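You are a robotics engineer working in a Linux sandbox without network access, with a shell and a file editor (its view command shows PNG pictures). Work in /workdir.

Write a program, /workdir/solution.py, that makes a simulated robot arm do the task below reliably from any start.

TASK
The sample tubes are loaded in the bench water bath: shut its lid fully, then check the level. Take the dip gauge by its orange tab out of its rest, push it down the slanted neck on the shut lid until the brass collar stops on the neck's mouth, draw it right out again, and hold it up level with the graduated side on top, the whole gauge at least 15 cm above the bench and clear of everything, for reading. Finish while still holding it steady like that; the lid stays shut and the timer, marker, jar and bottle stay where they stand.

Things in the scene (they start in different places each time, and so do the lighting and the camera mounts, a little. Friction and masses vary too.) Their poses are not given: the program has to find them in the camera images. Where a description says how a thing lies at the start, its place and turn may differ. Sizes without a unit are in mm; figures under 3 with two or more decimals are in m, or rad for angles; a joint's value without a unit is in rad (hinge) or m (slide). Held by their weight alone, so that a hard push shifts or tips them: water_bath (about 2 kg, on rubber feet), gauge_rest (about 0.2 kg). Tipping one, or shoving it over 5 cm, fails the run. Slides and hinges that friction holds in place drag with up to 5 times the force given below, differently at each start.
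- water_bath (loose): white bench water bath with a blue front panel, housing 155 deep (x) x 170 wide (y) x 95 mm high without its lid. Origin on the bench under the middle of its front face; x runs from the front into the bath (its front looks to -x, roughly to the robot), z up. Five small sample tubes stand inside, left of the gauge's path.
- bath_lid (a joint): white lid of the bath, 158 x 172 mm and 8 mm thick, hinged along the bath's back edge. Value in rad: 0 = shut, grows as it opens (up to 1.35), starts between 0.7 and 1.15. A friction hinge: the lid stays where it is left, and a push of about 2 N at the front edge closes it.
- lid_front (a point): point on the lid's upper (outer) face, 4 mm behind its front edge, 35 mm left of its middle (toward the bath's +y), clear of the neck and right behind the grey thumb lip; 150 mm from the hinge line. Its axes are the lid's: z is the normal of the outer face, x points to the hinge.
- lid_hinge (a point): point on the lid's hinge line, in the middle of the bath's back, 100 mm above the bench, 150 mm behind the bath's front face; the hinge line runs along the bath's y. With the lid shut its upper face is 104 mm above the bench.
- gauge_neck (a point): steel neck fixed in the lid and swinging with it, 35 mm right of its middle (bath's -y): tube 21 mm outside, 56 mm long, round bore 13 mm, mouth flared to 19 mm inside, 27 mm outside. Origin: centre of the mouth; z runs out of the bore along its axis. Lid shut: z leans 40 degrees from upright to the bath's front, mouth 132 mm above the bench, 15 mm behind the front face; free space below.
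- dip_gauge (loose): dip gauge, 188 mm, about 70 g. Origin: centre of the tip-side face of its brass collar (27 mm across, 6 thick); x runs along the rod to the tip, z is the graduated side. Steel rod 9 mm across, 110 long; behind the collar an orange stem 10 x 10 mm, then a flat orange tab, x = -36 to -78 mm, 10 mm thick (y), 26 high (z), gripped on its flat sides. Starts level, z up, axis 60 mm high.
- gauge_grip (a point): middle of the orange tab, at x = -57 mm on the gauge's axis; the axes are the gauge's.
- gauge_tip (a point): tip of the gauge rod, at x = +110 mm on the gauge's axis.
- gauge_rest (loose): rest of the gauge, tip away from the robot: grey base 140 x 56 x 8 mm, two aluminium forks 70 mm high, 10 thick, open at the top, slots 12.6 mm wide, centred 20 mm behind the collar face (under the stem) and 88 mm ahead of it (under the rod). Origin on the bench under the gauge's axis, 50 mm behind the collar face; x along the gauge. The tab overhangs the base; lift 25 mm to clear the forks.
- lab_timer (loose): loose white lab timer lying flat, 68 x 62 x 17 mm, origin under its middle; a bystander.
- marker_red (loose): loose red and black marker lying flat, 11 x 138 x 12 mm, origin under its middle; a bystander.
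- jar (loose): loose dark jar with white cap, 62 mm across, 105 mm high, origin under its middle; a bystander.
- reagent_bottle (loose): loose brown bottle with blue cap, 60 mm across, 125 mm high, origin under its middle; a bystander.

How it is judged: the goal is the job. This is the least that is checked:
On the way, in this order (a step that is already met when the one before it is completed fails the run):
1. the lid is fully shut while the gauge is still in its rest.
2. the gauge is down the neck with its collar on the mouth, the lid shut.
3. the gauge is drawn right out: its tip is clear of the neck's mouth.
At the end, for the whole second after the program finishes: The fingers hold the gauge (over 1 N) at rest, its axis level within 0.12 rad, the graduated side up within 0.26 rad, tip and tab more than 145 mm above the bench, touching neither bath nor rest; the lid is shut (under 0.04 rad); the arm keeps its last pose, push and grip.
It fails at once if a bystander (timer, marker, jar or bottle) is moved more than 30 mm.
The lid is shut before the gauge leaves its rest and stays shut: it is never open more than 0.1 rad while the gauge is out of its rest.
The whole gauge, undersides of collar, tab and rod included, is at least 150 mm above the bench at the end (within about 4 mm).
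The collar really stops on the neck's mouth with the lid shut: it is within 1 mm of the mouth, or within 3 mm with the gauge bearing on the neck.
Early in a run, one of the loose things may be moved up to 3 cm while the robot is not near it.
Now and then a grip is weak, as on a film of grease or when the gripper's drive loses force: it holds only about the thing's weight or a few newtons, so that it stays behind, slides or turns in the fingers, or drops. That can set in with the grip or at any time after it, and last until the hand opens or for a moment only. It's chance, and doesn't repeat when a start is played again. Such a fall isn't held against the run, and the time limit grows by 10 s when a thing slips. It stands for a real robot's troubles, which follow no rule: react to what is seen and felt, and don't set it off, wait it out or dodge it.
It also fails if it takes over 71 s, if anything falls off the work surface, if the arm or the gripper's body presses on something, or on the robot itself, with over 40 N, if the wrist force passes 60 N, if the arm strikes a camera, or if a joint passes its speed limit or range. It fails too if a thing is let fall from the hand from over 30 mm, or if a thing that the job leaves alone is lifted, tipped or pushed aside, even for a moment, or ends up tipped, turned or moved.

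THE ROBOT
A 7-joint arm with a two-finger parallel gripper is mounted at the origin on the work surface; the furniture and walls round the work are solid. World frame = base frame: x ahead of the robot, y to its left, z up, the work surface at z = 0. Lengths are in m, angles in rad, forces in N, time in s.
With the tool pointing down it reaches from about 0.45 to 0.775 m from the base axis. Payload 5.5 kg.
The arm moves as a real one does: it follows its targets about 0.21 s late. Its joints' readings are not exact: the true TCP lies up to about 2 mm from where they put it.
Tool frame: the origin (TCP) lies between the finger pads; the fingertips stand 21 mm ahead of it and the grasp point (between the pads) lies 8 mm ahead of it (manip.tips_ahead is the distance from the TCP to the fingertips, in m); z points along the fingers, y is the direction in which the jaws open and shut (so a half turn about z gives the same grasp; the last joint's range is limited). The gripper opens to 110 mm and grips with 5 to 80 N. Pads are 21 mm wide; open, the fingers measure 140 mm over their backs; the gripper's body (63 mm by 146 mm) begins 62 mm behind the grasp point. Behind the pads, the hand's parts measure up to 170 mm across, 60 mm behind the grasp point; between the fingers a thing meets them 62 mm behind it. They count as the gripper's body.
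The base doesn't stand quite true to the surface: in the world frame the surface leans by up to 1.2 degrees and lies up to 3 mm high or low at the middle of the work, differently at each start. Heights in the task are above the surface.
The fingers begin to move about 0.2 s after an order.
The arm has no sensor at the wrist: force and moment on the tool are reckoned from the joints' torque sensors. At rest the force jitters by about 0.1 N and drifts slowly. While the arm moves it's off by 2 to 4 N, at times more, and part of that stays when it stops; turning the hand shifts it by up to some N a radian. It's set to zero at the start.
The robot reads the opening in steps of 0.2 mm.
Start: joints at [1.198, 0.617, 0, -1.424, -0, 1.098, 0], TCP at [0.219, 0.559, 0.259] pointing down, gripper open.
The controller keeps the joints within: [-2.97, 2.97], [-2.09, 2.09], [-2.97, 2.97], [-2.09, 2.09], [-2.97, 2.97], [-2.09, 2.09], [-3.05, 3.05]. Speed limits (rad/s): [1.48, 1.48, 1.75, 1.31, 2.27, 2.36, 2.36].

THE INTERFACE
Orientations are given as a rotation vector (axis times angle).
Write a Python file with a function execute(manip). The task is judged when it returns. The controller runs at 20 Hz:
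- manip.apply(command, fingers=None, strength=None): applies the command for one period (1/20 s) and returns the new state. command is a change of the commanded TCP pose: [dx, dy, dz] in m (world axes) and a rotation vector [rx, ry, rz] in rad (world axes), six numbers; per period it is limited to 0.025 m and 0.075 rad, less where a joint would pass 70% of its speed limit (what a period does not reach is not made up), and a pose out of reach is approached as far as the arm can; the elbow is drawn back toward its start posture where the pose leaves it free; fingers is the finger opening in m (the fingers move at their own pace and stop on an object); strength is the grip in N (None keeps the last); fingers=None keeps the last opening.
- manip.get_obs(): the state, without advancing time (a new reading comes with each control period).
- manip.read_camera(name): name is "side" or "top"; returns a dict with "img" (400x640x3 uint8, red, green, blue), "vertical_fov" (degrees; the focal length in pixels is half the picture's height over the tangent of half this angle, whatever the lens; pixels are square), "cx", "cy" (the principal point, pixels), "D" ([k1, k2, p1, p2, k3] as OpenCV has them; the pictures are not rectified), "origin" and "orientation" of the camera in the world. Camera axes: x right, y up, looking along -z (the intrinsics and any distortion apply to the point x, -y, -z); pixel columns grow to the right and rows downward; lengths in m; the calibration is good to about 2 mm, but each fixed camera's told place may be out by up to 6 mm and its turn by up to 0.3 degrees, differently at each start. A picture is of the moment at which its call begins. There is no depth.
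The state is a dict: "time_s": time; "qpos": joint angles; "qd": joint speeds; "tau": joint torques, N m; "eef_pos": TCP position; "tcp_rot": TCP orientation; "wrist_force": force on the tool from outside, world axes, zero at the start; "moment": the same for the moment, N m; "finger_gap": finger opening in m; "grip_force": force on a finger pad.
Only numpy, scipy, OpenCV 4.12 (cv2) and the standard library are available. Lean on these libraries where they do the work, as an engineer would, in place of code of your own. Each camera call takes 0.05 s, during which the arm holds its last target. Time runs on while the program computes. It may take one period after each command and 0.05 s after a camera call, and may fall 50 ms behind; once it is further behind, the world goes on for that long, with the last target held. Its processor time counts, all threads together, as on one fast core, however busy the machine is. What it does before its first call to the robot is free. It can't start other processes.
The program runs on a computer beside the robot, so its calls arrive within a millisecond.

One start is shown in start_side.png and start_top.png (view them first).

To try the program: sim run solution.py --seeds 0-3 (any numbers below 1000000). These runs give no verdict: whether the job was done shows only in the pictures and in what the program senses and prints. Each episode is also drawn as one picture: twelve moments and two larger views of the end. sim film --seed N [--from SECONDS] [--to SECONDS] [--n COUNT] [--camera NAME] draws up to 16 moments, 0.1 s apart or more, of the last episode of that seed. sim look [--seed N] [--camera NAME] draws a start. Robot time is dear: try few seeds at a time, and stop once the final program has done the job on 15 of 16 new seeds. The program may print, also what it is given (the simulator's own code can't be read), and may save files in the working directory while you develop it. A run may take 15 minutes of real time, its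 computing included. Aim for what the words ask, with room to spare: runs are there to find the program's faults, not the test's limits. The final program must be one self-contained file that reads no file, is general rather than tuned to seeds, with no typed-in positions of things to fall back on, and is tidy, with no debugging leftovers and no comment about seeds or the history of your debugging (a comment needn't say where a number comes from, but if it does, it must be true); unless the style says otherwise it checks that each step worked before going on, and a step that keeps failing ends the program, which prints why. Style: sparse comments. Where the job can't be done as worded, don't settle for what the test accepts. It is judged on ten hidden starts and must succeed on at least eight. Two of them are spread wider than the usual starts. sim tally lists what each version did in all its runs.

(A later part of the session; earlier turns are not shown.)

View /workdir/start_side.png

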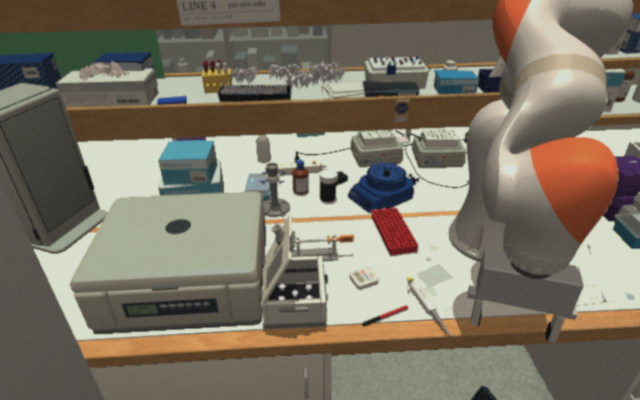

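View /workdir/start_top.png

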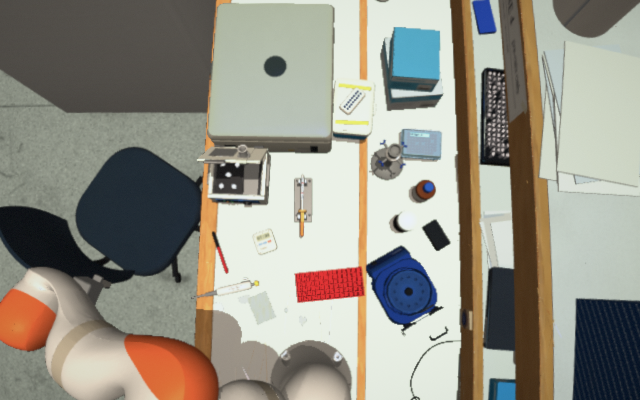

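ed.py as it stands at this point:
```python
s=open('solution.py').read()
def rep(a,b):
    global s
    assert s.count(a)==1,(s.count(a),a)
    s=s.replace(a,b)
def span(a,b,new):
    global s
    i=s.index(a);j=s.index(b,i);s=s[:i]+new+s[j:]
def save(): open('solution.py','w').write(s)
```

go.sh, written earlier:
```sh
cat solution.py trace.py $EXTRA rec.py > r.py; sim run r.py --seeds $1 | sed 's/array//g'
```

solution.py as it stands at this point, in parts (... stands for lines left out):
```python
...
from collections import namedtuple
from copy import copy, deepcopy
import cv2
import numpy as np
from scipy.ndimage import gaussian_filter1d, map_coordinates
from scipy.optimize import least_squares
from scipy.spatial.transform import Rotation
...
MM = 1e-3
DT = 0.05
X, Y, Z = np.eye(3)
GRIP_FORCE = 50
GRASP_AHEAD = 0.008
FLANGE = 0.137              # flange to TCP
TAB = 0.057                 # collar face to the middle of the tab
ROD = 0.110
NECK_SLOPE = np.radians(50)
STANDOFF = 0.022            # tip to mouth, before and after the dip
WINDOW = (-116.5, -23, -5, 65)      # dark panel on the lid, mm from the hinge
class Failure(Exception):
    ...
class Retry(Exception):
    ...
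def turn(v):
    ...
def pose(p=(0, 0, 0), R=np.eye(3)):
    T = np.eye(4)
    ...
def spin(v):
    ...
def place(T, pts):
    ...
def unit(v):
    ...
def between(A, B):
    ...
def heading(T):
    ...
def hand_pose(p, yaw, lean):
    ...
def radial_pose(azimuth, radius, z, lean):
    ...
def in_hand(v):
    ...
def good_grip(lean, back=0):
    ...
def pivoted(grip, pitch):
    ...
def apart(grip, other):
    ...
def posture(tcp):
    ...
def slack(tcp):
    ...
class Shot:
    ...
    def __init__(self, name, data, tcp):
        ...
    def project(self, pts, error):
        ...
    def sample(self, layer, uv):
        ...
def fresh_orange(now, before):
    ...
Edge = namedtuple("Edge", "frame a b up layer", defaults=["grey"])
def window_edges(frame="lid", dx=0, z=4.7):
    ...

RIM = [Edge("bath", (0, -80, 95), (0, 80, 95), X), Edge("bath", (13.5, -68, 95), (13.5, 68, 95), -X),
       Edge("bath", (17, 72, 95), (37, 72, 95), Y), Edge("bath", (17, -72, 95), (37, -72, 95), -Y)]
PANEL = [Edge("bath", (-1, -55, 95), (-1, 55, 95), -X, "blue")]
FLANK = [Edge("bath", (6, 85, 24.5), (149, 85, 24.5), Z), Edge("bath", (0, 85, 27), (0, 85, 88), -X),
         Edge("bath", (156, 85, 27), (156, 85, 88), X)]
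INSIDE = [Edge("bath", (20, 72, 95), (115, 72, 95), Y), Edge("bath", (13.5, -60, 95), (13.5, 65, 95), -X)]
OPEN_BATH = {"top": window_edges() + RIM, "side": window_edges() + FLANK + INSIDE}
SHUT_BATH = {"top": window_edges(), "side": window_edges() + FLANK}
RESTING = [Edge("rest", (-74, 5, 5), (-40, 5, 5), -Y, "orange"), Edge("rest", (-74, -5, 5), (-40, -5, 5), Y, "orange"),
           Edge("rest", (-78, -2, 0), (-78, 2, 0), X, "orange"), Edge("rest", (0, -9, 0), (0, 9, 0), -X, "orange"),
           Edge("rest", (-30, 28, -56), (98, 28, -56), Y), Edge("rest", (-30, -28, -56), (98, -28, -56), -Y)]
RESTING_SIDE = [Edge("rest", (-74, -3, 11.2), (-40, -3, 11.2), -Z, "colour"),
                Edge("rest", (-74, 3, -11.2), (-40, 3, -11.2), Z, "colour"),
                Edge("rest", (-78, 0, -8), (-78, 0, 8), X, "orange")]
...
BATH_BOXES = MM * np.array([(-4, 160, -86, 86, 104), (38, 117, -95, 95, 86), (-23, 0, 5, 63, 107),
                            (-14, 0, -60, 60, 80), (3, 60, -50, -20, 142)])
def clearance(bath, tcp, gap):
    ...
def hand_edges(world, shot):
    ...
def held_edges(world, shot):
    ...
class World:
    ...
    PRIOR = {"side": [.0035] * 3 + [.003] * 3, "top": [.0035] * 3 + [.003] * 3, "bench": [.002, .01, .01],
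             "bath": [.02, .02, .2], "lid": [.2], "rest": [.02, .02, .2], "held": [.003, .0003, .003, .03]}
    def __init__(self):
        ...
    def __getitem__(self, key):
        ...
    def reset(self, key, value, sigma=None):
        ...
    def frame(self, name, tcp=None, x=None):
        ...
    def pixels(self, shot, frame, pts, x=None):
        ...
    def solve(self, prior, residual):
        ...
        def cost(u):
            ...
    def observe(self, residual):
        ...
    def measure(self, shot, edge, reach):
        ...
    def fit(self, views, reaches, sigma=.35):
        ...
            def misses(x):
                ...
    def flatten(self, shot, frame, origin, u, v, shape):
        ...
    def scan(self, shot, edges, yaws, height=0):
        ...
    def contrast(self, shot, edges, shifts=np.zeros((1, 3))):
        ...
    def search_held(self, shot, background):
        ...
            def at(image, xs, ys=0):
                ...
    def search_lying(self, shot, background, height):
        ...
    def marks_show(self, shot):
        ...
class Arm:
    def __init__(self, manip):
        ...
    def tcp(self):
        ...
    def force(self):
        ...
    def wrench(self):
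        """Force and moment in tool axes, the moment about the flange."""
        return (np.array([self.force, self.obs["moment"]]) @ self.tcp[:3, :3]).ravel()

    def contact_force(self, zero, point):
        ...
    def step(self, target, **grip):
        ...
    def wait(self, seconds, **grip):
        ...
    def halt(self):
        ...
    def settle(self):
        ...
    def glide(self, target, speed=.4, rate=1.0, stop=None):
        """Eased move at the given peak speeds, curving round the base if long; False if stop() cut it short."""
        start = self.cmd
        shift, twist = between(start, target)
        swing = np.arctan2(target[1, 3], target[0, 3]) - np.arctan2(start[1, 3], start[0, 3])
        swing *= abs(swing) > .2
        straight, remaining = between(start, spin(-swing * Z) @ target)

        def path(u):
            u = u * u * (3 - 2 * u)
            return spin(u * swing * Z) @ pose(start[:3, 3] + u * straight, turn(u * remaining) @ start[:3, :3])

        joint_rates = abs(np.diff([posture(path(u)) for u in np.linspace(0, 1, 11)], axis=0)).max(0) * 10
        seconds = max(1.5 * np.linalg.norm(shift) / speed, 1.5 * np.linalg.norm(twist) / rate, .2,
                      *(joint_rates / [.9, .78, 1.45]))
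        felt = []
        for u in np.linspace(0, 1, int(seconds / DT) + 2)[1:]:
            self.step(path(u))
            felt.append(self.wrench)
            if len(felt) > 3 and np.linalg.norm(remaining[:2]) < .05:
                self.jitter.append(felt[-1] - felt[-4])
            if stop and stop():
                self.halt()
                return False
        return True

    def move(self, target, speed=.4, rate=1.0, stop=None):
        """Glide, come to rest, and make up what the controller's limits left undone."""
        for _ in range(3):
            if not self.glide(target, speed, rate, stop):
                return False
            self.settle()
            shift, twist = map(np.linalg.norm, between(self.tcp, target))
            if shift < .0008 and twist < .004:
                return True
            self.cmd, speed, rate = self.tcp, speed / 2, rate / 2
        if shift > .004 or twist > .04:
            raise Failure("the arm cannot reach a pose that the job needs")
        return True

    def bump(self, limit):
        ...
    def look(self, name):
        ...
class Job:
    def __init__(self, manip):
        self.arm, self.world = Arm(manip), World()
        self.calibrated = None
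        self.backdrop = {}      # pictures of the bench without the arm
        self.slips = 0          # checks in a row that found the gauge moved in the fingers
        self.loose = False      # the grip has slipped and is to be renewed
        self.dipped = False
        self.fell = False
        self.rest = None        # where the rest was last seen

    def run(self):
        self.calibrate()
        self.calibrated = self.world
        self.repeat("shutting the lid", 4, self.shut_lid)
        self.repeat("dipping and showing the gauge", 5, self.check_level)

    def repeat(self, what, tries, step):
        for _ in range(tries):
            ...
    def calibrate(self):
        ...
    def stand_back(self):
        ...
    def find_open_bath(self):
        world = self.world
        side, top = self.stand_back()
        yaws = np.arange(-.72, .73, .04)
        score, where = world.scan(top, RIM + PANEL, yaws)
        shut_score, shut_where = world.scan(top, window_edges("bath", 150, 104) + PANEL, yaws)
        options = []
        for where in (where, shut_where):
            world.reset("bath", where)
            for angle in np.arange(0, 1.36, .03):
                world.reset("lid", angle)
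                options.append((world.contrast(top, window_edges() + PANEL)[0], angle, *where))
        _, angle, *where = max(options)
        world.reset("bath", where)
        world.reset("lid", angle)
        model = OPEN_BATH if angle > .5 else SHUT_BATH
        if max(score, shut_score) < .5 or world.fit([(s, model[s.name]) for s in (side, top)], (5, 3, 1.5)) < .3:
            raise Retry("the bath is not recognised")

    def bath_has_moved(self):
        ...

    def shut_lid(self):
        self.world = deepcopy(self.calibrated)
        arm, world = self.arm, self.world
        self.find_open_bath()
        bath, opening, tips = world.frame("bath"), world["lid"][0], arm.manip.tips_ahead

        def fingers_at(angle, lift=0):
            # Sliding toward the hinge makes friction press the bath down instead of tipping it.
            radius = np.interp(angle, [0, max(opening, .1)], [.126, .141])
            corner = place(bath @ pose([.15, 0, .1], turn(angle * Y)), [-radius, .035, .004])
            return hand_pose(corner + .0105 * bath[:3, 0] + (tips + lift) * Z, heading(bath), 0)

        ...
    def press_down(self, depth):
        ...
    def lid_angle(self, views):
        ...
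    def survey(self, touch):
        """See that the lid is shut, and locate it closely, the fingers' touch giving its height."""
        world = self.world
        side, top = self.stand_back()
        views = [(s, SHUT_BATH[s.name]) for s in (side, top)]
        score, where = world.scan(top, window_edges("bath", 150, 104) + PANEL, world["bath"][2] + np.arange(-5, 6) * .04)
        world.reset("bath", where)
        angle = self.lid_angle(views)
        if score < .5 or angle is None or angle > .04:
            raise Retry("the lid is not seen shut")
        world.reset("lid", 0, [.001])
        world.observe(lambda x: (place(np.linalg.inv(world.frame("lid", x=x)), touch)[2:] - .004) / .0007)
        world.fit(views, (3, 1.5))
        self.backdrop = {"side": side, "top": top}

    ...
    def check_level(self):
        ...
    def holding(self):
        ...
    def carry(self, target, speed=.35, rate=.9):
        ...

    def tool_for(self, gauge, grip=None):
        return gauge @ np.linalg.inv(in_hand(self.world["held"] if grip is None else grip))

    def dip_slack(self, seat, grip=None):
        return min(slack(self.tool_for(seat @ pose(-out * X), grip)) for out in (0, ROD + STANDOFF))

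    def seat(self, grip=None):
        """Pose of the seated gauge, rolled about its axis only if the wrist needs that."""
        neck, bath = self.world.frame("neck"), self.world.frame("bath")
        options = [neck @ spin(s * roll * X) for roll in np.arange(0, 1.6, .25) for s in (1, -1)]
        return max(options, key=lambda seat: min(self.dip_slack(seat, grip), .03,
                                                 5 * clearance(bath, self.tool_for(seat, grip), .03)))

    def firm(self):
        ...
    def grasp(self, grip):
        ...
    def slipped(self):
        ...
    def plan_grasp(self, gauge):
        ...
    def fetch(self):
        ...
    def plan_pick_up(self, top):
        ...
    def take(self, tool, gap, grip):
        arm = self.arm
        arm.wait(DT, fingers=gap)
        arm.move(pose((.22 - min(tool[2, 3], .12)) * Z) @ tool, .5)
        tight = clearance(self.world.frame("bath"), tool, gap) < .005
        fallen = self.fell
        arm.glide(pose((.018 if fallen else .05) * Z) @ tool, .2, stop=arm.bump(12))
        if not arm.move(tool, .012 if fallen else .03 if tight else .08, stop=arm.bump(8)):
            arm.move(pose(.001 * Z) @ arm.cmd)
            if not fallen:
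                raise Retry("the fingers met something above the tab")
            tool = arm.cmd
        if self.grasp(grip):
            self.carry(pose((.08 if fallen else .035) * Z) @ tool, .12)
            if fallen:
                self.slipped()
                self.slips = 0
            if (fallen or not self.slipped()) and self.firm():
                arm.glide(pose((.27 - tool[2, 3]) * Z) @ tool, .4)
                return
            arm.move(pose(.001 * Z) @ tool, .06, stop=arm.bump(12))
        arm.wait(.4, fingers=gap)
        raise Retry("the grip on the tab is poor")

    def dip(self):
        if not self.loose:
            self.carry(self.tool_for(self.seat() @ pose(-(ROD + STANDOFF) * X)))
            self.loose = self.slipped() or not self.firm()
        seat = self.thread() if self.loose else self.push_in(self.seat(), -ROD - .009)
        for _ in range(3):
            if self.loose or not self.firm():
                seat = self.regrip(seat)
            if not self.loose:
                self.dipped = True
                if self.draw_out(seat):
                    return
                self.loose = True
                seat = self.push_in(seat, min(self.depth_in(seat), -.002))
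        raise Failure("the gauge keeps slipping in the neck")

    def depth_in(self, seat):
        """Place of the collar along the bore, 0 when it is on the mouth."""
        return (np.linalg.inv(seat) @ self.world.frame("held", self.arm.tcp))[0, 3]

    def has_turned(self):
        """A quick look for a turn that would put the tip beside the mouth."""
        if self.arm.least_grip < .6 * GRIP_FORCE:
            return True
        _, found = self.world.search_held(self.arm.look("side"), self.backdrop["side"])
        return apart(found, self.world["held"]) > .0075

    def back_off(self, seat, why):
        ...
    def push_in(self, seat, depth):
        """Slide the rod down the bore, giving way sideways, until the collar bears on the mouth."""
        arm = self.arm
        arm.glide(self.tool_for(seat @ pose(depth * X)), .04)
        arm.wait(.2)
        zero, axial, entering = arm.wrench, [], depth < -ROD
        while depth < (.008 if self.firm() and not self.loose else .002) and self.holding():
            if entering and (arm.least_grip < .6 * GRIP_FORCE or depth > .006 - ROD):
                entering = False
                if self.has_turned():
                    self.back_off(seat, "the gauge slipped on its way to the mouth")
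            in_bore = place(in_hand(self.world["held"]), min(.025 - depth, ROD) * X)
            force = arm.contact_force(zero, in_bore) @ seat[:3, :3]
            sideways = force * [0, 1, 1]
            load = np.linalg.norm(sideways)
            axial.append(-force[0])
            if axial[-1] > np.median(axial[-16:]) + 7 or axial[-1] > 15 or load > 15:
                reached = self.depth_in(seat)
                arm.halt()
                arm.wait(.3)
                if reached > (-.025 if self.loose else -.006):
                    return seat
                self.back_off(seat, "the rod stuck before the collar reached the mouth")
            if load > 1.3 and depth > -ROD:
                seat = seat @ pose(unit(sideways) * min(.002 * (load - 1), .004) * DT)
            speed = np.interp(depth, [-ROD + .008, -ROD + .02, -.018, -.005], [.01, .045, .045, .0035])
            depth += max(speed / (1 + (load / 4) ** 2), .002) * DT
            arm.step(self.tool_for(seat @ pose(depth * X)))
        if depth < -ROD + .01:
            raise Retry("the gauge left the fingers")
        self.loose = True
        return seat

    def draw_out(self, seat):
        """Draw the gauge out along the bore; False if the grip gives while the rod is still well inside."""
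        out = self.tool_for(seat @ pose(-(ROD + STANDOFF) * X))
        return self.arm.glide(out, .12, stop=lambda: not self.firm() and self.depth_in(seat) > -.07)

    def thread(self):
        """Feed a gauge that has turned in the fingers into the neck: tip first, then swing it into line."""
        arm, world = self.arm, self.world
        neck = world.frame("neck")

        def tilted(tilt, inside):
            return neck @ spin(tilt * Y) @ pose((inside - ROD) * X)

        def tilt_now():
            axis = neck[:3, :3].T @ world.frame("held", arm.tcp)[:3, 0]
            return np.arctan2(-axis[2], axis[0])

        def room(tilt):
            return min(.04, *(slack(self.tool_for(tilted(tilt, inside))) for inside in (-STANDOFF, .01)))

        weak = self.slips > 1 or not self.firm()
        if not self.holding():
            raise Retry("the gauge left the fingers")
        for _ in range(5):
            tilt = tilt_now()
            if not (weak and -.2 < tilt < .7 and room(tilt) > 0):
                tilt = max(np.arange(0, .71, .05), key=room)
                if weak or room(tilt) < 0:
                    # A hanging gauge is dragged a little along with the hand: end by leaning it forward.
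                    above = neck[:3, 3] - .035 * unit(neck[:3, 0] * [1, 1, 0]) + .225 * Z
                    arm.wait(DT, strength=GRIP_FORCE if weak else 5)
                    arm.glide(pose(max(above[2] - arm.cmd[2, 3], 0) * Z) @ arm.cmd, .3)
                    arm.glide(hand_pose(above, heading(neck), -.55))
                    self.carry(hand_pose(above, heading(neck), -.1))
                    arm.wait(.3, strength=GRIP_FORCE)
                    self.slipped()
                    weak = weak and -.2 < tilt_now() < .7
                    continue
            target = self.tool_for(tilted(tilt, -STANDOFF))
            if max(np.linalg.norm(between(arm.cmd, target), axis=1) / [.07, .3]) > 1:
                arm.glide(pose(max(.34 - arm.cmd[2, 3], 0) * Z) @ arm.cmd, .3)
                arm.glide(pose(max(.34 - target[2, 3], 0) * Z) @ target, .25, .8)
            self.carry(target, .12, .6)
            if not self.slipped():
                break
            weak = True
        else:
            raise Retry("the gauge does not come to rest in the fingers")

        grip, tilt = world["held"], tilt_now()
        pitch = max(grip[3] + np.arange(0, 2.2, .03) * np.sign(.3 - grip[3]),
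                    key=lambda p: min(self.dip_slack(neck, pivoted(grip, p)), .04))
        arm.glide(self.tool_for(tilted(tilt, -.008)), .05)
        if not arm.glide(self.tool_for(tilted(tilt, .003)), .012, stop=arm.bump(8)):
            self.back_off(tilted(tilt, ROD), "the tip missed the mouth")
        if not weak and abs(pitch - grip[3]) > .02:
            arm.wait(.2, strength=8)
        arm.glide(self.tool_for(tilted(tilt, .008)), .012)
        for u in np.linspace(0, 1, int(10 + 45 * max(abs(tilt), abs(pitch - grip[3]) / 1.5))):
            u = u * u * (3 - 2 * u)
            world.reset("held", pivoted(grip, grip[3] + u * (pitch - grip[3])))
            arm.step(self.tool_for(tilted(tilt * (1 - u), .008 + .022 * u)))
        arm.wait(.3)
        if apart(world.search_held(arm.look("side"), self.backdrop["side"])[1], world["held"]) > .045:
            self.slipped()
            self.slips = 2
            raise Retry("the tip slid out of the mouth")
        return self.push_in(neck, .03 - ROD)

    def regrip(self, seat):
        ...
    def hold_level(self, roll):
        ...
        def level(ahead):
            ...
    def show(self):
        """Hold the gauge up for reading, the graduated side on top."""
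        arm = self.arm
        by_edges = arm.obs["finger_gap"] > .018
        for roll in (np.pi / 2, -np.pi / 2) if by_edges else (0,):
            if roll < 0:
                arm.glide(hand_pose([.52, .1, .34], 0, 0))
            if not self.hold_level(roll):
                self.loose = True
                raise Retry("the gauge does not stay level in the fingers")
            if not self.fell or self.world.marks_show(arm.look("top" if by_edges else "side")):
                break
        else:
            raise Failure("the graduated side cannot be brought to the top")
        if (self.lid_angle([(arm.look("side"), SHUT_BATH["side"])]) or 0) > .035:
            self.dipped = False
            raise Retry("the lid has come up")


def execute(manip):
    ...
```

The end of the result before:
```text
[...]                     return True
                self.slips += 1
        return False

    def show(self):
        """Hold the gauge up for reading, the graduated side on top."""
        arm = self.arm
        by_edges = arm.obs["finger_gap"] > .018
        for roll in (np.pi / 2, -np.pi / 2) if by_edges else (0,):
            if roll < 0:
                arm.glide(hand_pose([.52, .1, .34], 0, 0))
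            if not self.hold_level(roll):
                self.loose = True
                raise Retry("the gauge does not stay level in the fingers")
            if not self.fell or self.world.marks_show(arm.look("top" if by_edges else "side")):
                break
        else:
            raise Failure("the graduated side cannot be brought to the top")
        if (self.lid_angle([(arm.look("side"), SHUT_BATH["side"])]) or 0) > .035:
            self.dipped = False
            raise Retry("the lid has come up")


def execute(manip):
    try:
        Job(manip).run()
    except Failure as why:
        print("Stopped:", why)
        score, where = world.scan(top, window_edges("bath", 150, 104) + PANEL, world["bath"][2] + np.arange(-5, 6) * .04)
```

```bash
cd /workdir; cat > e8.py <<'E'
from ed import *
rep('''"""Force and moment in tool axes, the moment about the flange."""''','''"""Force and moment in tool axes; the moment is taken to be about the flange."""''')
span("        shut_score, shut_where","        model = OPEN",'''        if score < .62:
            score, where = world.scan(top, SHUT_WINDOW + PANEL, yaws)
        world.reset("bath", where)

        def window_seen(angle):
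            world.reset("lid", angle)
            return world.contrast(top, window_edges())[0]

        angle = max(np.arange(0, 1.36, .03), key=window_seen)
        world.reset("lid", angle)
''')
rep("if max(score, shut_score) < .5 or","if score < .5 or")
rep('world.scan(top, window_edges("bath", 150, 104) + PANEL, world','world.scan(top, SHUT_WINDOW + PANEL, world')
rep("OPEN_BATH = {",'SHUT_WINDOW = window_edges("bath", 150, 104)\nOPEN_BATH = {')
rep("def fingers_at(angle, lift=0)","def fingers_at(angle)")
rep("(tips + lift) * Z","tips * Z")
rep("def seat(self, grip=None):","def seat(self):")
rep('''min(self.dip_slack(seat, grip), .03,
                                                 5 * clearance(bath, self.tool_for(seat, grip), .03)))''','''min(self.dip_slack(seat), .03,
                                                 5 * clearance(bath, self.tool_for(seat), .03)))''')
rep('''        arm.glide(pose((.018 if fallen else .05) * Z) @ tool, .2, stop=arm.bump(12))
        if not arm.move(tool, .012 if fallen else .03 if tight else .08, stop=arm.bump(8)):
            arm.move(pose(.001 * Z) @ arm.cmd)
            if not fallen:
''','''        near = arm.glide(pose((.018 if fallen else .05) * Z) @ tool, .2, stop=arm.bump(12))
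        if not (near and arm.move(tool, .012 if fallen else .03 if tight else .08, stop=arm.bump(8))):
            arm.move(pose(.001 * Z) @ arm.cmd)
            if not (near and fallen):
''')
rep('''            self.dipped = False
            raise Retry("the lid has come up")''','''            raise Failure("the lid has come up again")''')
rep('''            return True
        _, found = self.world.search_held(self.arm.look("side"), self.backdrop["side"])
        return apart(found, self.world["held"]) > .0075
''','''            return True
        turned = self.alarms < 2 and self.glance() > .0075
        self.alarms += turned
        return turned
''')
rep('''    def has_turned(self):
        """A quick look for a turn that would put the tip beside the mouth."""''','''    def glance(self):
        """How far the gauge seems to be from where it is thought to be in the hand."""
        _, found = self.world.search_held(self.arm.look("side"), self.backdrop["side"])
        return apart(found, self.world["held"])

    def has_turned(self):
        """Check for a turn that would put the tip beside the mouth; after two alarms touch decides."""''')
rep('''if apart(world.search_held(arm.look("side"), self.backdrop["side"])[1], world["held"]) > .045:''',"if self.glance() > .045:")
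rep("        self.dipped = False\n        self.fell","        self.alarms = 0\n        self.dipped = False\n        self.fell")
span("    def thread(self):","        for _ in range(5):",'''    def tilted(self, tilt, inside):
        """Tool pose with the gauge steeper than the bore by tilt, its tip this far inside the mouth."""
        return self.tool_for(self.world.frame("neck") @ spin(tilt * Y) @ pose((inside - ROD) * X))

    def tilt(self):
        axis = self.world.frame("neck")[:3, :3].T @ self.world.frame("held", self.arm.tcp)[:3, 0]
        return np.arctan2(-axis[2], axis[0])

    def aim(self):
        """Point a gauge that has turned in the fingers at the mouth; True if it hangs loosely in them."""
        arm, neck = self.arm, self.world.frame("neck")

        def room(tilt):
            return min(.04, *(slack(self.tilted(tilt, inside)) for inside in (-STANDOFF, .01)))

        weak = self.slips > 1 or not self.firm()
''')
rep('''            if not self.slipped():
                break
            weak = True
        else:
            raise Retry("the gauge does not come to rest in the fingers")

''','''            if not self.slipped():
                return weak
            weak = True
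        raise Retry("the gauge does not come to rest in the fingers")

    def thread(self):
        """Feed a gauge that has turned in the fingers into the neck: tip first, then swing it into line."""
        arm, world = self.arm, self.world
        neck, weak = world.frame("neck"), self.aim()
''')
import ed,re
ed.s=ed.s.replace("tilt_now()","self.tilt()")
ed.s=re.sub(r"self\.tool_for\(tilted\((.*?), ([^()]*?)\)\)",r"self.tilted(\1, \2)",ed.s)
rep("self.back_off(tilted(tilt, ROD),","self.back_off(neck @ spin(tilt * Y),")
rep('''        self.repeat("dipping and showing the gauge", 5, self.check_level)
''','''        self.repeat("dipping and showing the gauge", 5, self.check_level)
        gauge = self.world.frame("held", self.arm.tcp)
        print(f"Done: gauge held {gauge[2, 3] / MM:.0f} mm high, {abs(gauge[2, 0]):.3f} rad off level")
''')
rep('''                if reached > (-.025 if self.loose else -.006):
''','''                if reached > (-.025 if self.loose else -.006):
                    print(f"Collar felt {reached / MM:+.1f} mm from where the mouth was seen")
''')
rep('''            self.loose = self.slipped() or not self.firm()
''','''            self.loose = self.slipped() or not self.firm()
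            if self.loose:
                print("The grip has slipped; it will be renewed in the neck")
''')
save()
E
python3 e8.py; sed -n '/def tilted/,/def regrip/p' solution.py; awk 'length>120' solution.py; sim run solution.py --seeds 100-107
```

```text
    def tilted(self, tilt, inside):
        """Tool pose with the gauge steeper than the bore by tilt, its tip this far inside the mouth."""
        return self.tool_for(self.world.frame("neck") @ spin(tilt * Y) @ pose((inside - ROD) * X))

    def tilt(self):
        axis = self.world.frame("neck")[:3, :3].T @ self.world.frame("held", self.arm.tcp)[:3, 0]
        return np.arctan2(-axis[2], axis[0])

    def aim(self):
        """Point a gauge that has turned in the fingers at the mouth; True if it hangs loosely in them."""
        arm, neck = self.arm, self.world.frame("neck")

        def room(tilt):
            return min(.04, *(slack(self.tilted(tilt, inside)) for inside in (-STANDOFF, .01)))

        weak = self.slips > 1 or not self.firm()
        for _ in range(5):
            tilt = self.tilt()
            if not (weak and -.2 < tilt < .7 and room(tilt) > 0):
                tilt = max(np.arange(0, .71, .05), key=room)
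                if weak or room(tilt) < 0:
                    # A hanging gauge is dragged a little along with the hand: end by leaning it forward.
                    above = neck[:3, 3] - .035 * unit(neck[:3, 0] * [1, 1, 0]) + .225 * Z
                    arm.wait(DT, strength=GRIP_FORCE if weak else 5)
                    arm.glide(pose(max(above[2] - arm.cmd[2, 3], 0) * Z) @ arm.cmd, .3)
                    arm.glide(hand_pose(above, heading(neck), -.55))
                    self.carry(hand_pose(above, heading(neck), -.1))
                    arm.wait(.3, strength=GRIP_FORCE)
                    self.slipped()
                    weak = weak and -.2 < self.tilt() < .7
                    continue
            target = self.tilted(tilt, -STANDOFF)
            if max(np.linalg.norm(between(arm.cmd, target), axis=1) / [.07, .3]) > 1:
                arm.glide(pose(max(.34 - arm.cmd[2, 3], 0) * Z) @ arm.cmd, .3)
                arm.glide(pose(max(.34 - target[2, 3], 0) * Z) @ target, .25, .8)
            self.carry(target, .12, .6)
            if not self.slipped():
                return weak
            weak = True
        raise Retry("the gauge does not come to rest in the fingers")

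    def thread(self):
        """Feed a gauge that has turned in the fingers into the neck: tip first, then swing it into line."""
        arm, world = self.arm, self.world
        neck, weak = world.frame("neck"), self.aim()
        grip, tilt = world["held"], self.tilt()
        pitch = max(grip[3] + np.arange(0, 2.2, .03) * np.sign(.3 - grip[3]),
                    key=lambda p: min(self.dip_slack(neck, pivoted(grip, p)), .04))
        arm.glide(self.tilted(tilt, -.008), .05)
        if not arm.glide(self.tilted(tilt, .003), .012, stop=arm.bump(8)):
            self.back_off(neck @ spin(tilt * Y), "the tip missed the mouth")
        if not weak and abs(pitch - grip[3]) > .02:
            arm.wait(.2, strength=8)
        arm.glide(self.tilted(tilt, .008), .012)
        for u in np.linspace(0, 1, int(10 + 45 * max(abs(tilt), abs(pitch - grip[3]) / 1.5))):
            u = u * u * (3 - 2 * u)
            world.reset("held", pivoted(grip, grip[3] + u * (pitch - grip[3])))
            arm.step(self.tilted(tilt * (1 - u), .008 + .022 * u))
        arm.wait(.3)
        if self.glance() > .045:
            self.slipped()
            self.slips = 2
            raise Retry("the tip slid out of the mouth")
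        return self.push_in(neck, .03 - ROD)

    def regrip(self, seat):
seed 100: ran (42.35 s, 0.55 s of it while the program computed)
  peaks (forces smoothed over 0.04 s; joint_speed as a share of its limit): {'wrist_N': 18.93, 'joint_speed': 0.62}
  printed:
    8.7 s, shutting the lid: the bath was moved
    Collar felt -1.5 mm from where the mouth was seen
    Done: gauge held 260 mm high, 0.006 rad off level
seed 101: ran (38.95 s, 0.5 s of it while the program computed)
  peaks (forces smoothed over 0.04 s; joint_speed as a share of its limit): {'wrist_N': 26.56, 'joint_speed': 0.62}
  printed:
    Collar felt -1.0 mm from where the mouth was seen
    Done: gauge held 262 mm high, 0.039 rad off level
seed 102: ran (45.14 s, 0.49 s of it while the program computed)
  peaks (forces smoothed over 0.04 s; joint_speed as a share of its limit): {'wrist_N': 19.03, 'joint_speed': 0.63}
  printed:
    The grip has slipped; it will be renewed in the neck
    Collar felt +0.2 mm from where the mouth was seen
    Collar felt -0.7 mm from where the mouth was seen
    Done: gauge held 260 mm high, 0.006 rad off level
seed 103: ran (39.89 s, 0.44 s of it while the program computed)
  peaks (forces smoothed over 0.04 s; joint_speed as a share of its limit): {'wrist_N': 18.24, 'joint_speed': 0.63}
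  printed:
    Collar felt +1.1 mm from where the mouth was seen
    Done: gauge held 259 mm high, 0.012 rad off level
seed 104: ran (42.88 s, 0.73 s of it while the program computed)
  peaks (forces smoothed over 0.04 s; joint_speed as a share of its limit): {'wrist_N': 22.96, 'joint_speed': 0.62}
  printed:
    8.8 s, shutting the lid: the bath was moved
    Collar felt -0.7 mm from where the mouth was seen
    Done: gauge held 260 mm high, 0.007 rad off level
seed 105: ran (58.06 s, 0.61 s of it while the program computed)
  peaks (forces smoothed over 0.04 s; joint_speed as a share of its limit): {'wrist_N': 24.45, 'joint_speed': 0.62}
  printed:
    23.8 s, dipping and showing the gauge: the grip on the tab is poor
    33.7 s, dipping and showing the gauge: the grip on the tab is poor
    Collar felt -0.8 mm from where the mouth was seen
    Done: gauge held 260 mm high, 0.005 rad off level
seed 106: ran (39.16 s, 0.31 s of it while the program computed)
  peaks (forces smoothed over 0.04 s; joint_speed as a share of its limit): {'wrist_N': 20.7, 'joint_speed': 0.62}
  printed:
    Collar felt -0.2 mm from where the mouth was seen
    Done: gauge held 259 mm high, 0.019 rad off level
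seed 107: ran (43.46 s, 0.51 s of it while the program computed)
  peaks (forces smoothed over 0.04 s; joint_speed as a share of its limit): {'wrist_N': 20.53, 'joint_speed': 0.63}
  printed:
    8.6 s, shutting the lid: the bath was moved
    Collar felt -0.2 mm from where the mouth was seen
    Done: gauge held 262 mm high, 0.031 rad off level
seed 100 drawn, picture: /workdir/pics/film_58_100.png
seed 101 drawn, picture: /workdir/pics/film_58_101.png
seed 102 drawn, picture: /workdir/pics/film_58_102.png
seed 103 drawn, picture: /workdir/pics/film_58_103.png
seed 104 drawn, picture: /workdir/pics/film_58_104.png
seed 105 drawn, picture: /workdir/pics/film_58_105.png
seed 106 drawn, picture: /workdir/pics/film_58_106.png
seed 107 drawn, picture: /workdir/pics/film_58_107.png
8 run
```

```bash
cd /workdir; sim run solution.py --seeds 108-115; sim film --seed 105 --from 21 --to 23.7 --n 4 --camera side; sim film --seed 105 --from 31 --to 33.6 --n 4 --camera side
```

View /workdir/pics/film_58_105.png

```text
seed 108: ran (42.88 s, 0.38 s of it while the program computed)
  peaks (forces smoothed over 0.04 s; joint_speed as a share of its limit): {'wrist_N': 14.83, 'joint_speed': 0.62}
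  printed:
    The grip has slipped; it will be renewed in the neck
    Collar felt -0.7 mm from where the mouth was seen
    Done: gauge held 259 mm high, 0.016 rad off level
seed 109: ran (42.09 s, 0.44 s of it while the program computed)
  peaks (forces smoothed over 0.04 s; joint_speed as a share of its limit): {'wrist_N': 20.59, 'joint_speed': 0.63}
  printed:
    8.7 s, shutting the lid: the bath was moved
    Collar felt -2.0 mm from where the mouth was seen
    Done: gauge held 259 mm high, 0.016 rad off level
seed 110: ran (53.88 s, 0.47 s of it while the program computed)
  peaks (forces smoothed over 0.04 s; joint_speed as a share of its limit): {'wrist_N': 24.16, 'joint_speed': 0.62}
  printed:
    22.8 s, dipping and showing the gauge: the gauge left the fingers
    The grip has slipped; it will be renewed in the neck
    Collar felt -0.6 mm from where the mouth was seen
    Done: gauge held 258 mm high, 0.049 rad off level
seed 111: ran (39.38 s, 0.38 s of it while the program computed)
  peaks (forces smoothed over 0.04 s; joint_speed as a share of its limit): {'wrist_N': 21.72, 'joint_speed': 0.62}
  printed:
    Collar felt +0.6 mm from where the mouth was seen
    Done: gauge held 261 mm high, 0.004 rad off level
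seed 112: ran (44.68 s, 0.33 s of it while the program computed)
  peaks (forces smoothed over 0.04 s; joint_speed as a share of its limit): {'wrist_N': 21.63, 'joint_speed': 0.63}
  printed:
    8.9 s, shutting the lid: the bath was moved
    Collar felt -0.7 mm from where the mouth was seen
    Done: gauge held 259 mm high, 0.027 rad off level
seed 113: ran (39.18 s, 0.47 s of it while the program computed)
  peaks (forces smoothed over 0.04 s; joint_speed as a share of its limit): {'wrist_N': 21.76, 'joint_speed': 0.63}
  printed:
    6.0 s, shutting the lid: the bath is not recognised
    Collar felt +0.9 mm from where the mouth was seen
    Done: gauge held 262 mm high, 0.023 rad off level
seed 114: ran (43.2 s, 0.45 s of it while the program computed)
  peaks (forces smoothed over 0.04 s; joint_speed as a share of its limit): {'wrist_N': 15.78, 'joint_speed': 0.62}
  printed:
    8.6 s, shutting the lid: the bath was moved
    Collar felt +0.5 mm from where the mouth was seen
    Done: gauge held 258 mm high, 0.027 rad off level
seed 115: ran (45.33 s, 0.43 s of it while the program computed)
  peaks (forces smoothed over 0.04 s; joint_speed as a share of its limit): {'wrist_N': 27.4, 'joint_speed': 0.62}
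  printed:
    8.7 s, shutting the lid: the bath was moved
    Collar felt +1.9 mm from where the mouth was seen
    Done: gauge held 259 mm high, 0.008 rad off level
seed 108 drawn, picture: /workdir/pics/film_66_108.png
seed 109 drawn, picture: /workdir/pics/film_66_109.png
seed 110 drawn, picture: /workdir/pics/film_66_110.png
seed 111 drawn, picture: /workdir/pics/film_66_111.png
seed 112 drawn, picture: /workdir/pics/film_66_112.png
seed 113 drawn, picture: /workdir/pics/film_66_113.png
seed 114 drawn, picture: /workdir/pics/film_66_114.png
seed 115 drawn, picture: /workdir/pics/film_66_115.png
8 run
picture: /workdir/pics/part_2_105.png
picture: /workdir/pics/part_3_105.png
```

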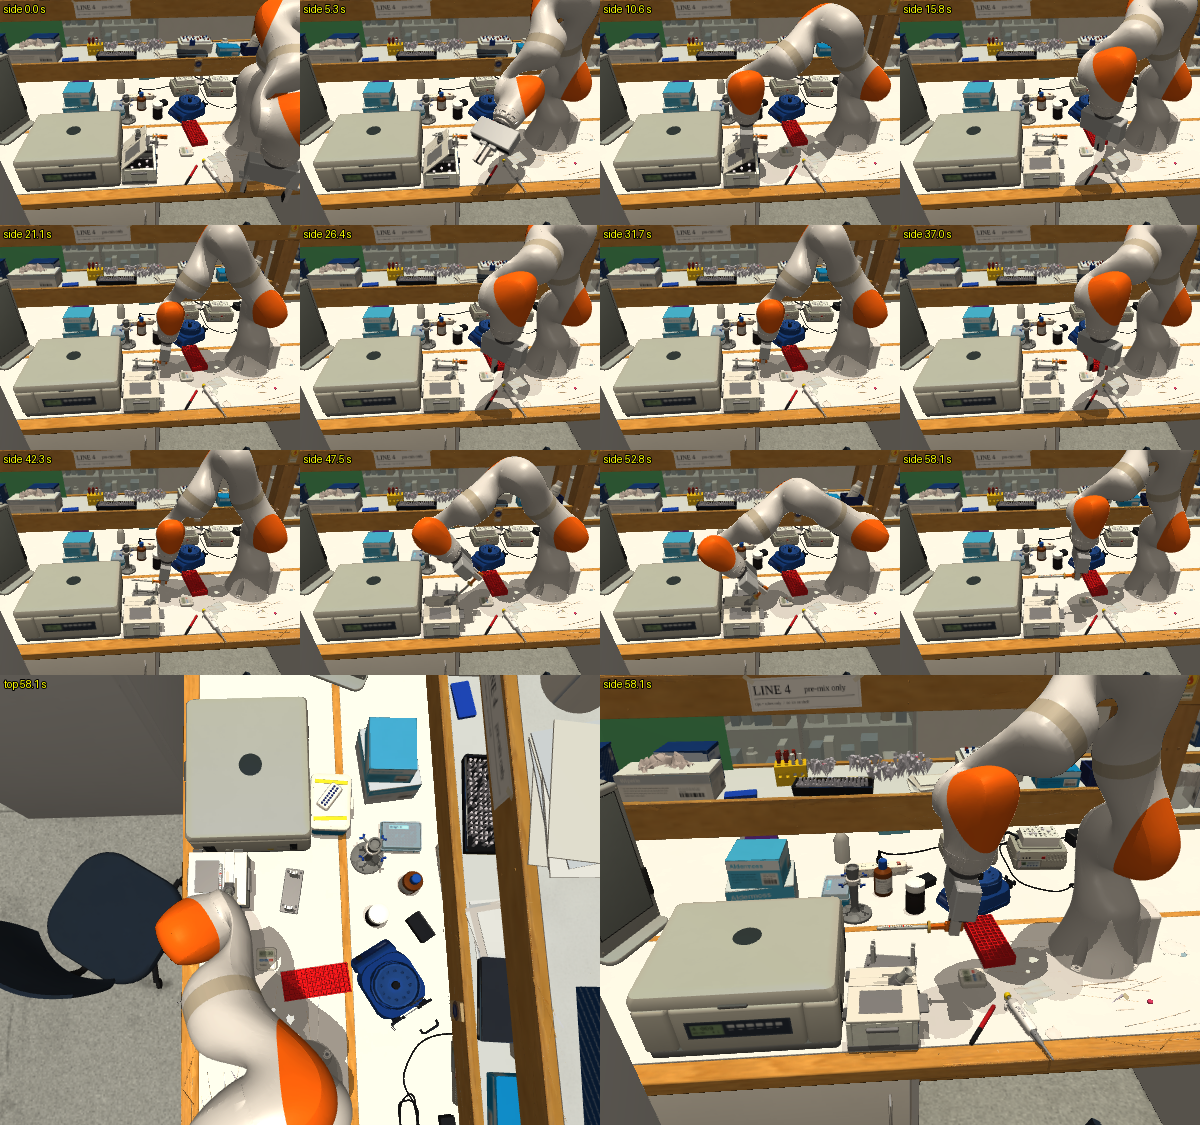

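```bash
cd /workdir; python3 - <<'E'
import cv2,glob
ims=[]
for s in range(100,116):
    im=cv2.imread(glob.glob('pics/film_*_%d.png'%s)[0])[675:,600:][90:390,170:520]
    im=cv2.resize(im,None,fx=1.35,fy=1.35,interpolation=cv2.INTER_CUBIC);cv2.putText(im,str(s),(5,25),0,.8,(255,0,255),2);ims.append(im)
cv2.imwrite('z.png',cv2.vconcat([cv2.hconcat(ims[i:i+4]) for i in range(0,16,4)]))
E
sh go.sh 105 | grep -v drawn; sim tally solution.py
```

View /workdir/z.png

```text
seed 105: ran (41.72 s, 0.32 s of it while the program computed)
  peaks (forces smoothed over 0.04 s; joint_speed as a share of its limit): {'wrist_N': 17.17, 'joint_speed': 0.62}
  printed:
      6.0 fit ('bath', 0.96, ([ 0.5237,  0.2339, -0.0311]), ([0.7995]))
      13.7 press_down height err 3.3
      16.1 fit ('bath', 0.95, ([ 0.524 ,  0.2328, -0.0196]), ([-0.0062]))
      16.1 lid_angle -0.006
      16.1 fit ('bath', 0.95, ([ 0.5235,  0.2327, -0.0208]), ([-0.]))
      16.4 plan_grasp ((0.032, ([0.   , 0.   , 0.008, 0.1  ])), ([ 0.5334,  0.0227, -0.1713]), 'clear 51.2')
      21.2 grasp (True, 0.1)
      22.2 slipped (False, 1.95, ([-0.    ,  0.    ,  0.0082,  0.1053]), 50)
      24.9 slipped (False, 1.69, ([0.0013, 0.    , 0.0084, 0.1001]), 50)
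    28.3 s, dipping and showing the gauge: the gauge slipped on its way to the mouth
      28.7 slipped (False, 1.64, ([0.0013, 0.    , 0.0085, 0.0982]), 50)
    Collar felt -1.1 mm from where the mouth was seen
      36.0 push_in ('yield', ([0.0276, 0.0925]), 'depth -1.2', ([ 0.22,  1.07,  0.11, -1.  ,  0.14,  1.82,  0.32]))
      39.7 slipped (False, 1.92, ([ 0.0001, -0.    ,  0.0082,  0.0979]), 50)
      40.2 slipped (False, 1.87, ([ 0.0001, -0.    ,  0.0081,  0.1007]), 50)
      40.3 fit ('bath', 0.9, ([ 0.5235,  0.2326, -0.0219]), ([-0.0053]))
      40.3 lid_angle -0.005
    Done: gauge held 260 mm high, 0.003 rad off level
      40.3 run DONE
    log /workdir/d/run_dev_33873.pkl t 40.4167
1 run
version 1, cap.py: 8 runs, on seeds 0-7; peak wrist force 0 N, highest fall 0 mm, largest shift of a thing to be left alone 0 mm
version 2, r.py: 2 runs, on seeds 0,3; peak wrist force 60 N, highest fall 0 mm, largest shift of a thing to be left alone 0 mm
version 3, r.py: 6 runs, on seeds 1-6; peak wrist force 2 N, highest fall 0 mm, largest shift of a thing to be left alone 0 mm
version 4, r.py: 4 runs, on seeds 0-3; peak wrist force 60 N, highest fall 0 mm, largest shift of a thing to be left alone 0 mm
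version 5, r.py: 4 runs, on seeds 0-3; peak wrist force 22 N, highest fall 0 mm, largest shift of a thing to be left alone 0 mm
version 6, r.py: 8 runs, on seeds 4-11; peak wrist force 34 N, highest fall 0 mm, largest shift of a thing to be left alone 0 mm
version 7, r.py: 7 runs, on seeds 0-1,3-4,6-7,10; peak wrist force 26 N, highest fall 75 mm, largest shift of a thing to be left alone 0 mm
version 8, r.py: 3 runs, on seeds 1,4,6; peak wrist force 19 N, highest fall 79 mm, largest shift of a thing to be left alone 0 mm
version 9, r.py: 4 runs, on seeds 1,3-4,7; peak wrist force 20 N, highest fall 86 mm, largest shift of a thing to be left alone 0 mm
version 10, r.py: 4 runs, on seeds 2,7-8,10; peak wrist force 22 N, highest fall 0 mm, largest shift of a thing to be left alone 0 mm
version 11, solution.py as it stands: 16 runs, on seeds 100-115; peak wrist force 27 N, highest fall 0 mm, largest shift of a thing to be left alone 0 mm
version 12, r.py: 1 runs, on seeds 105; peak wrist force 17 N, highest fall 0 mm, largest shift of a thing to be left alone 0 mm
```

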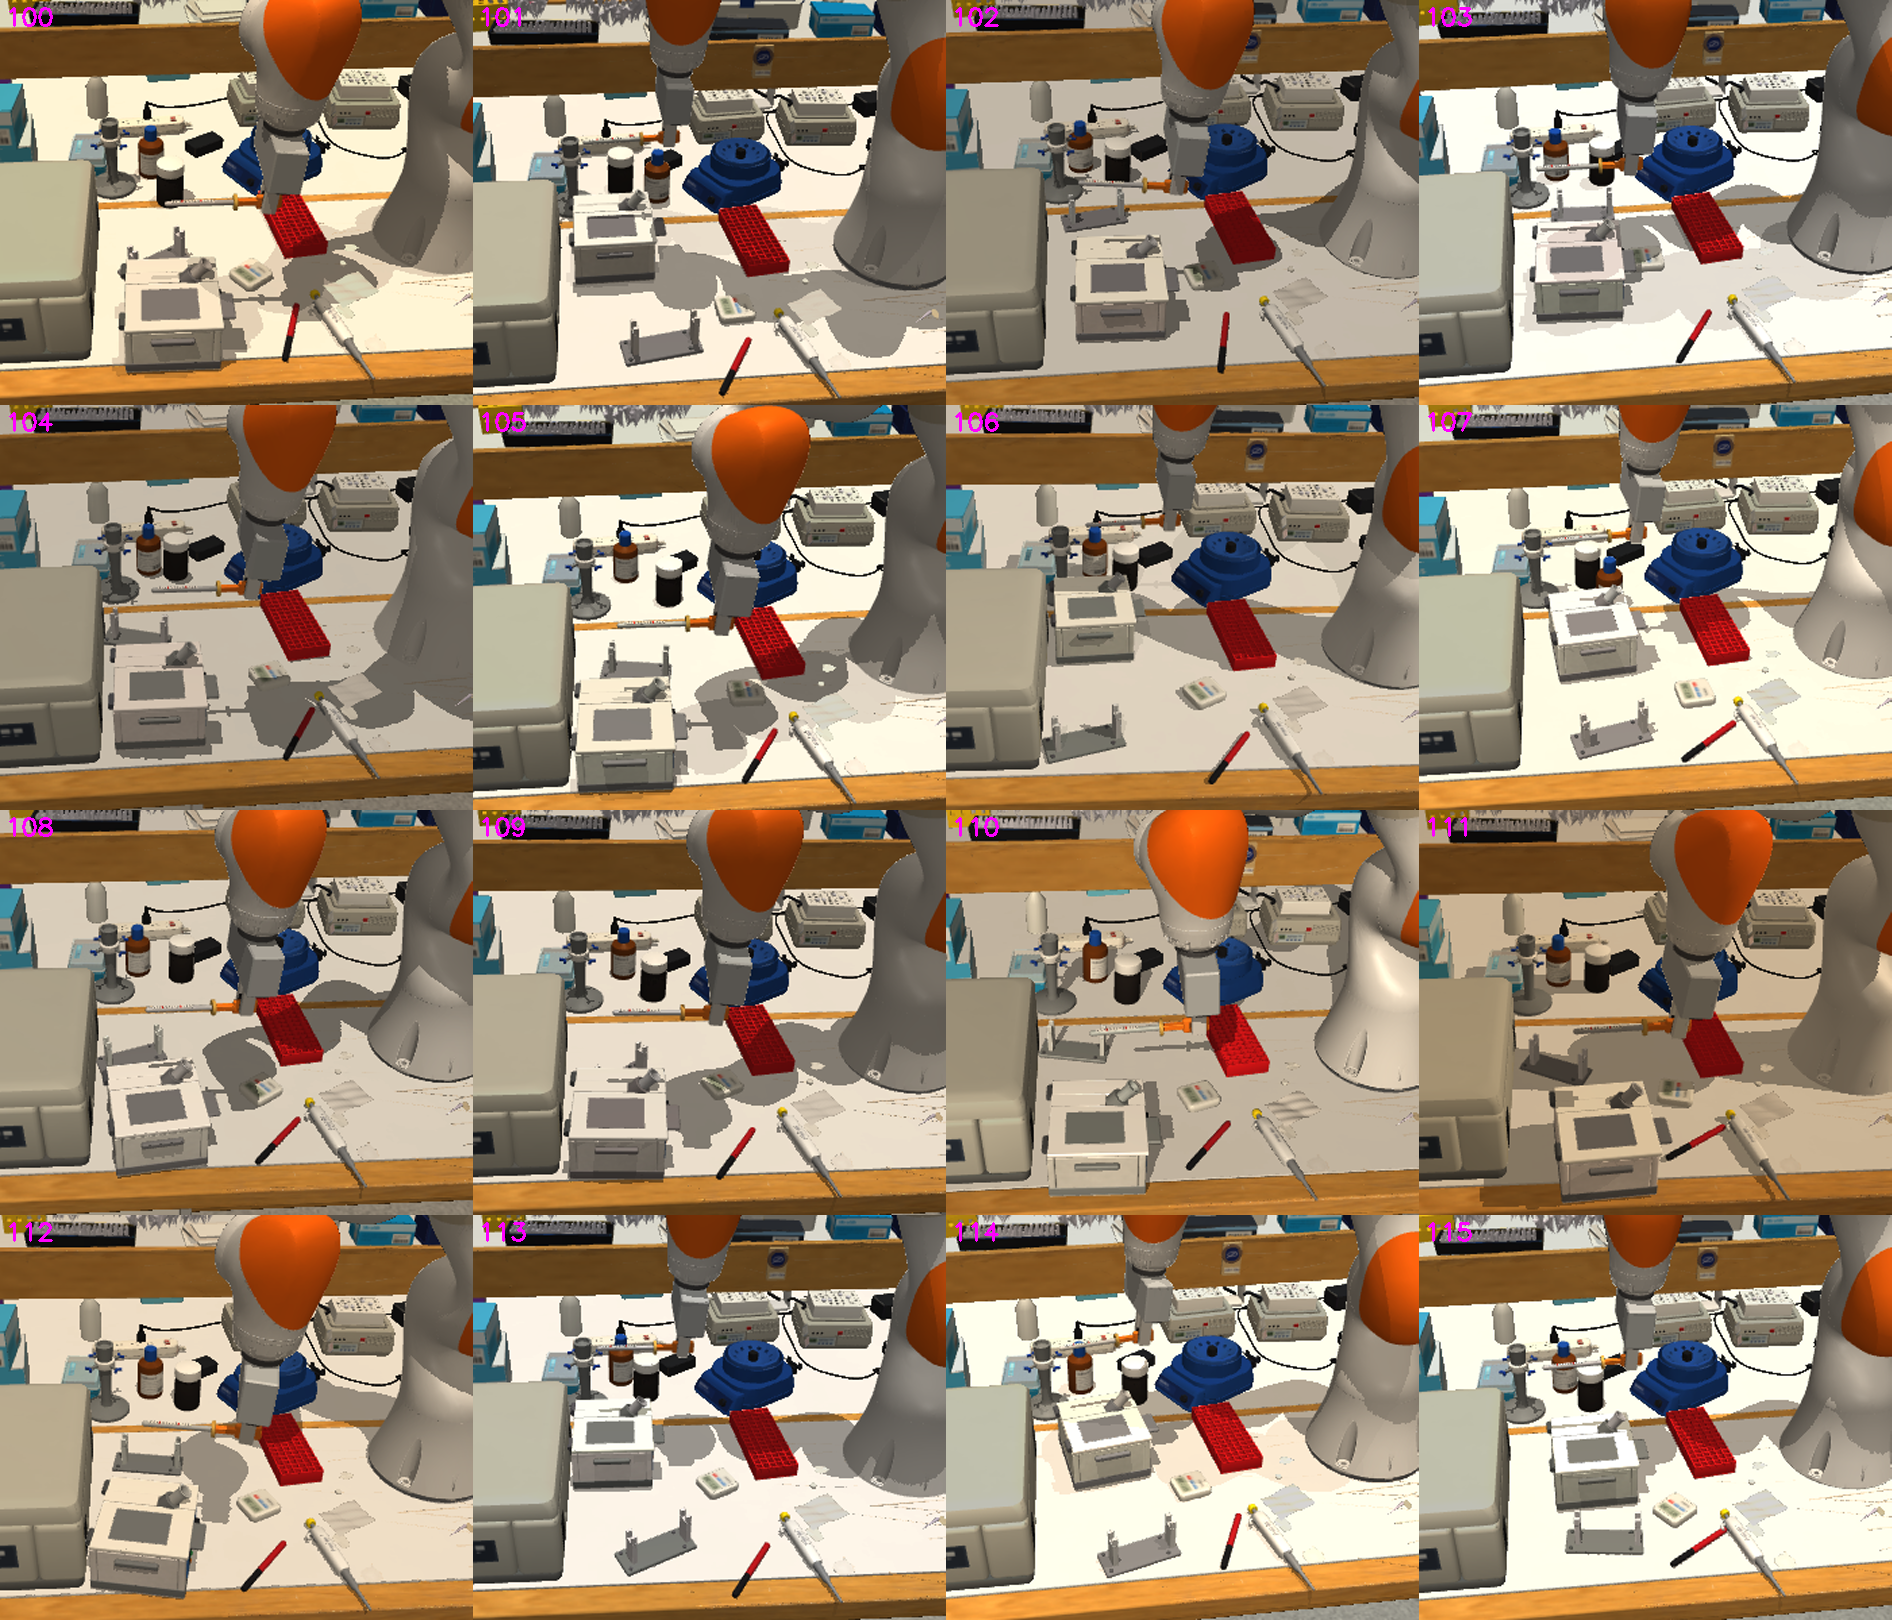

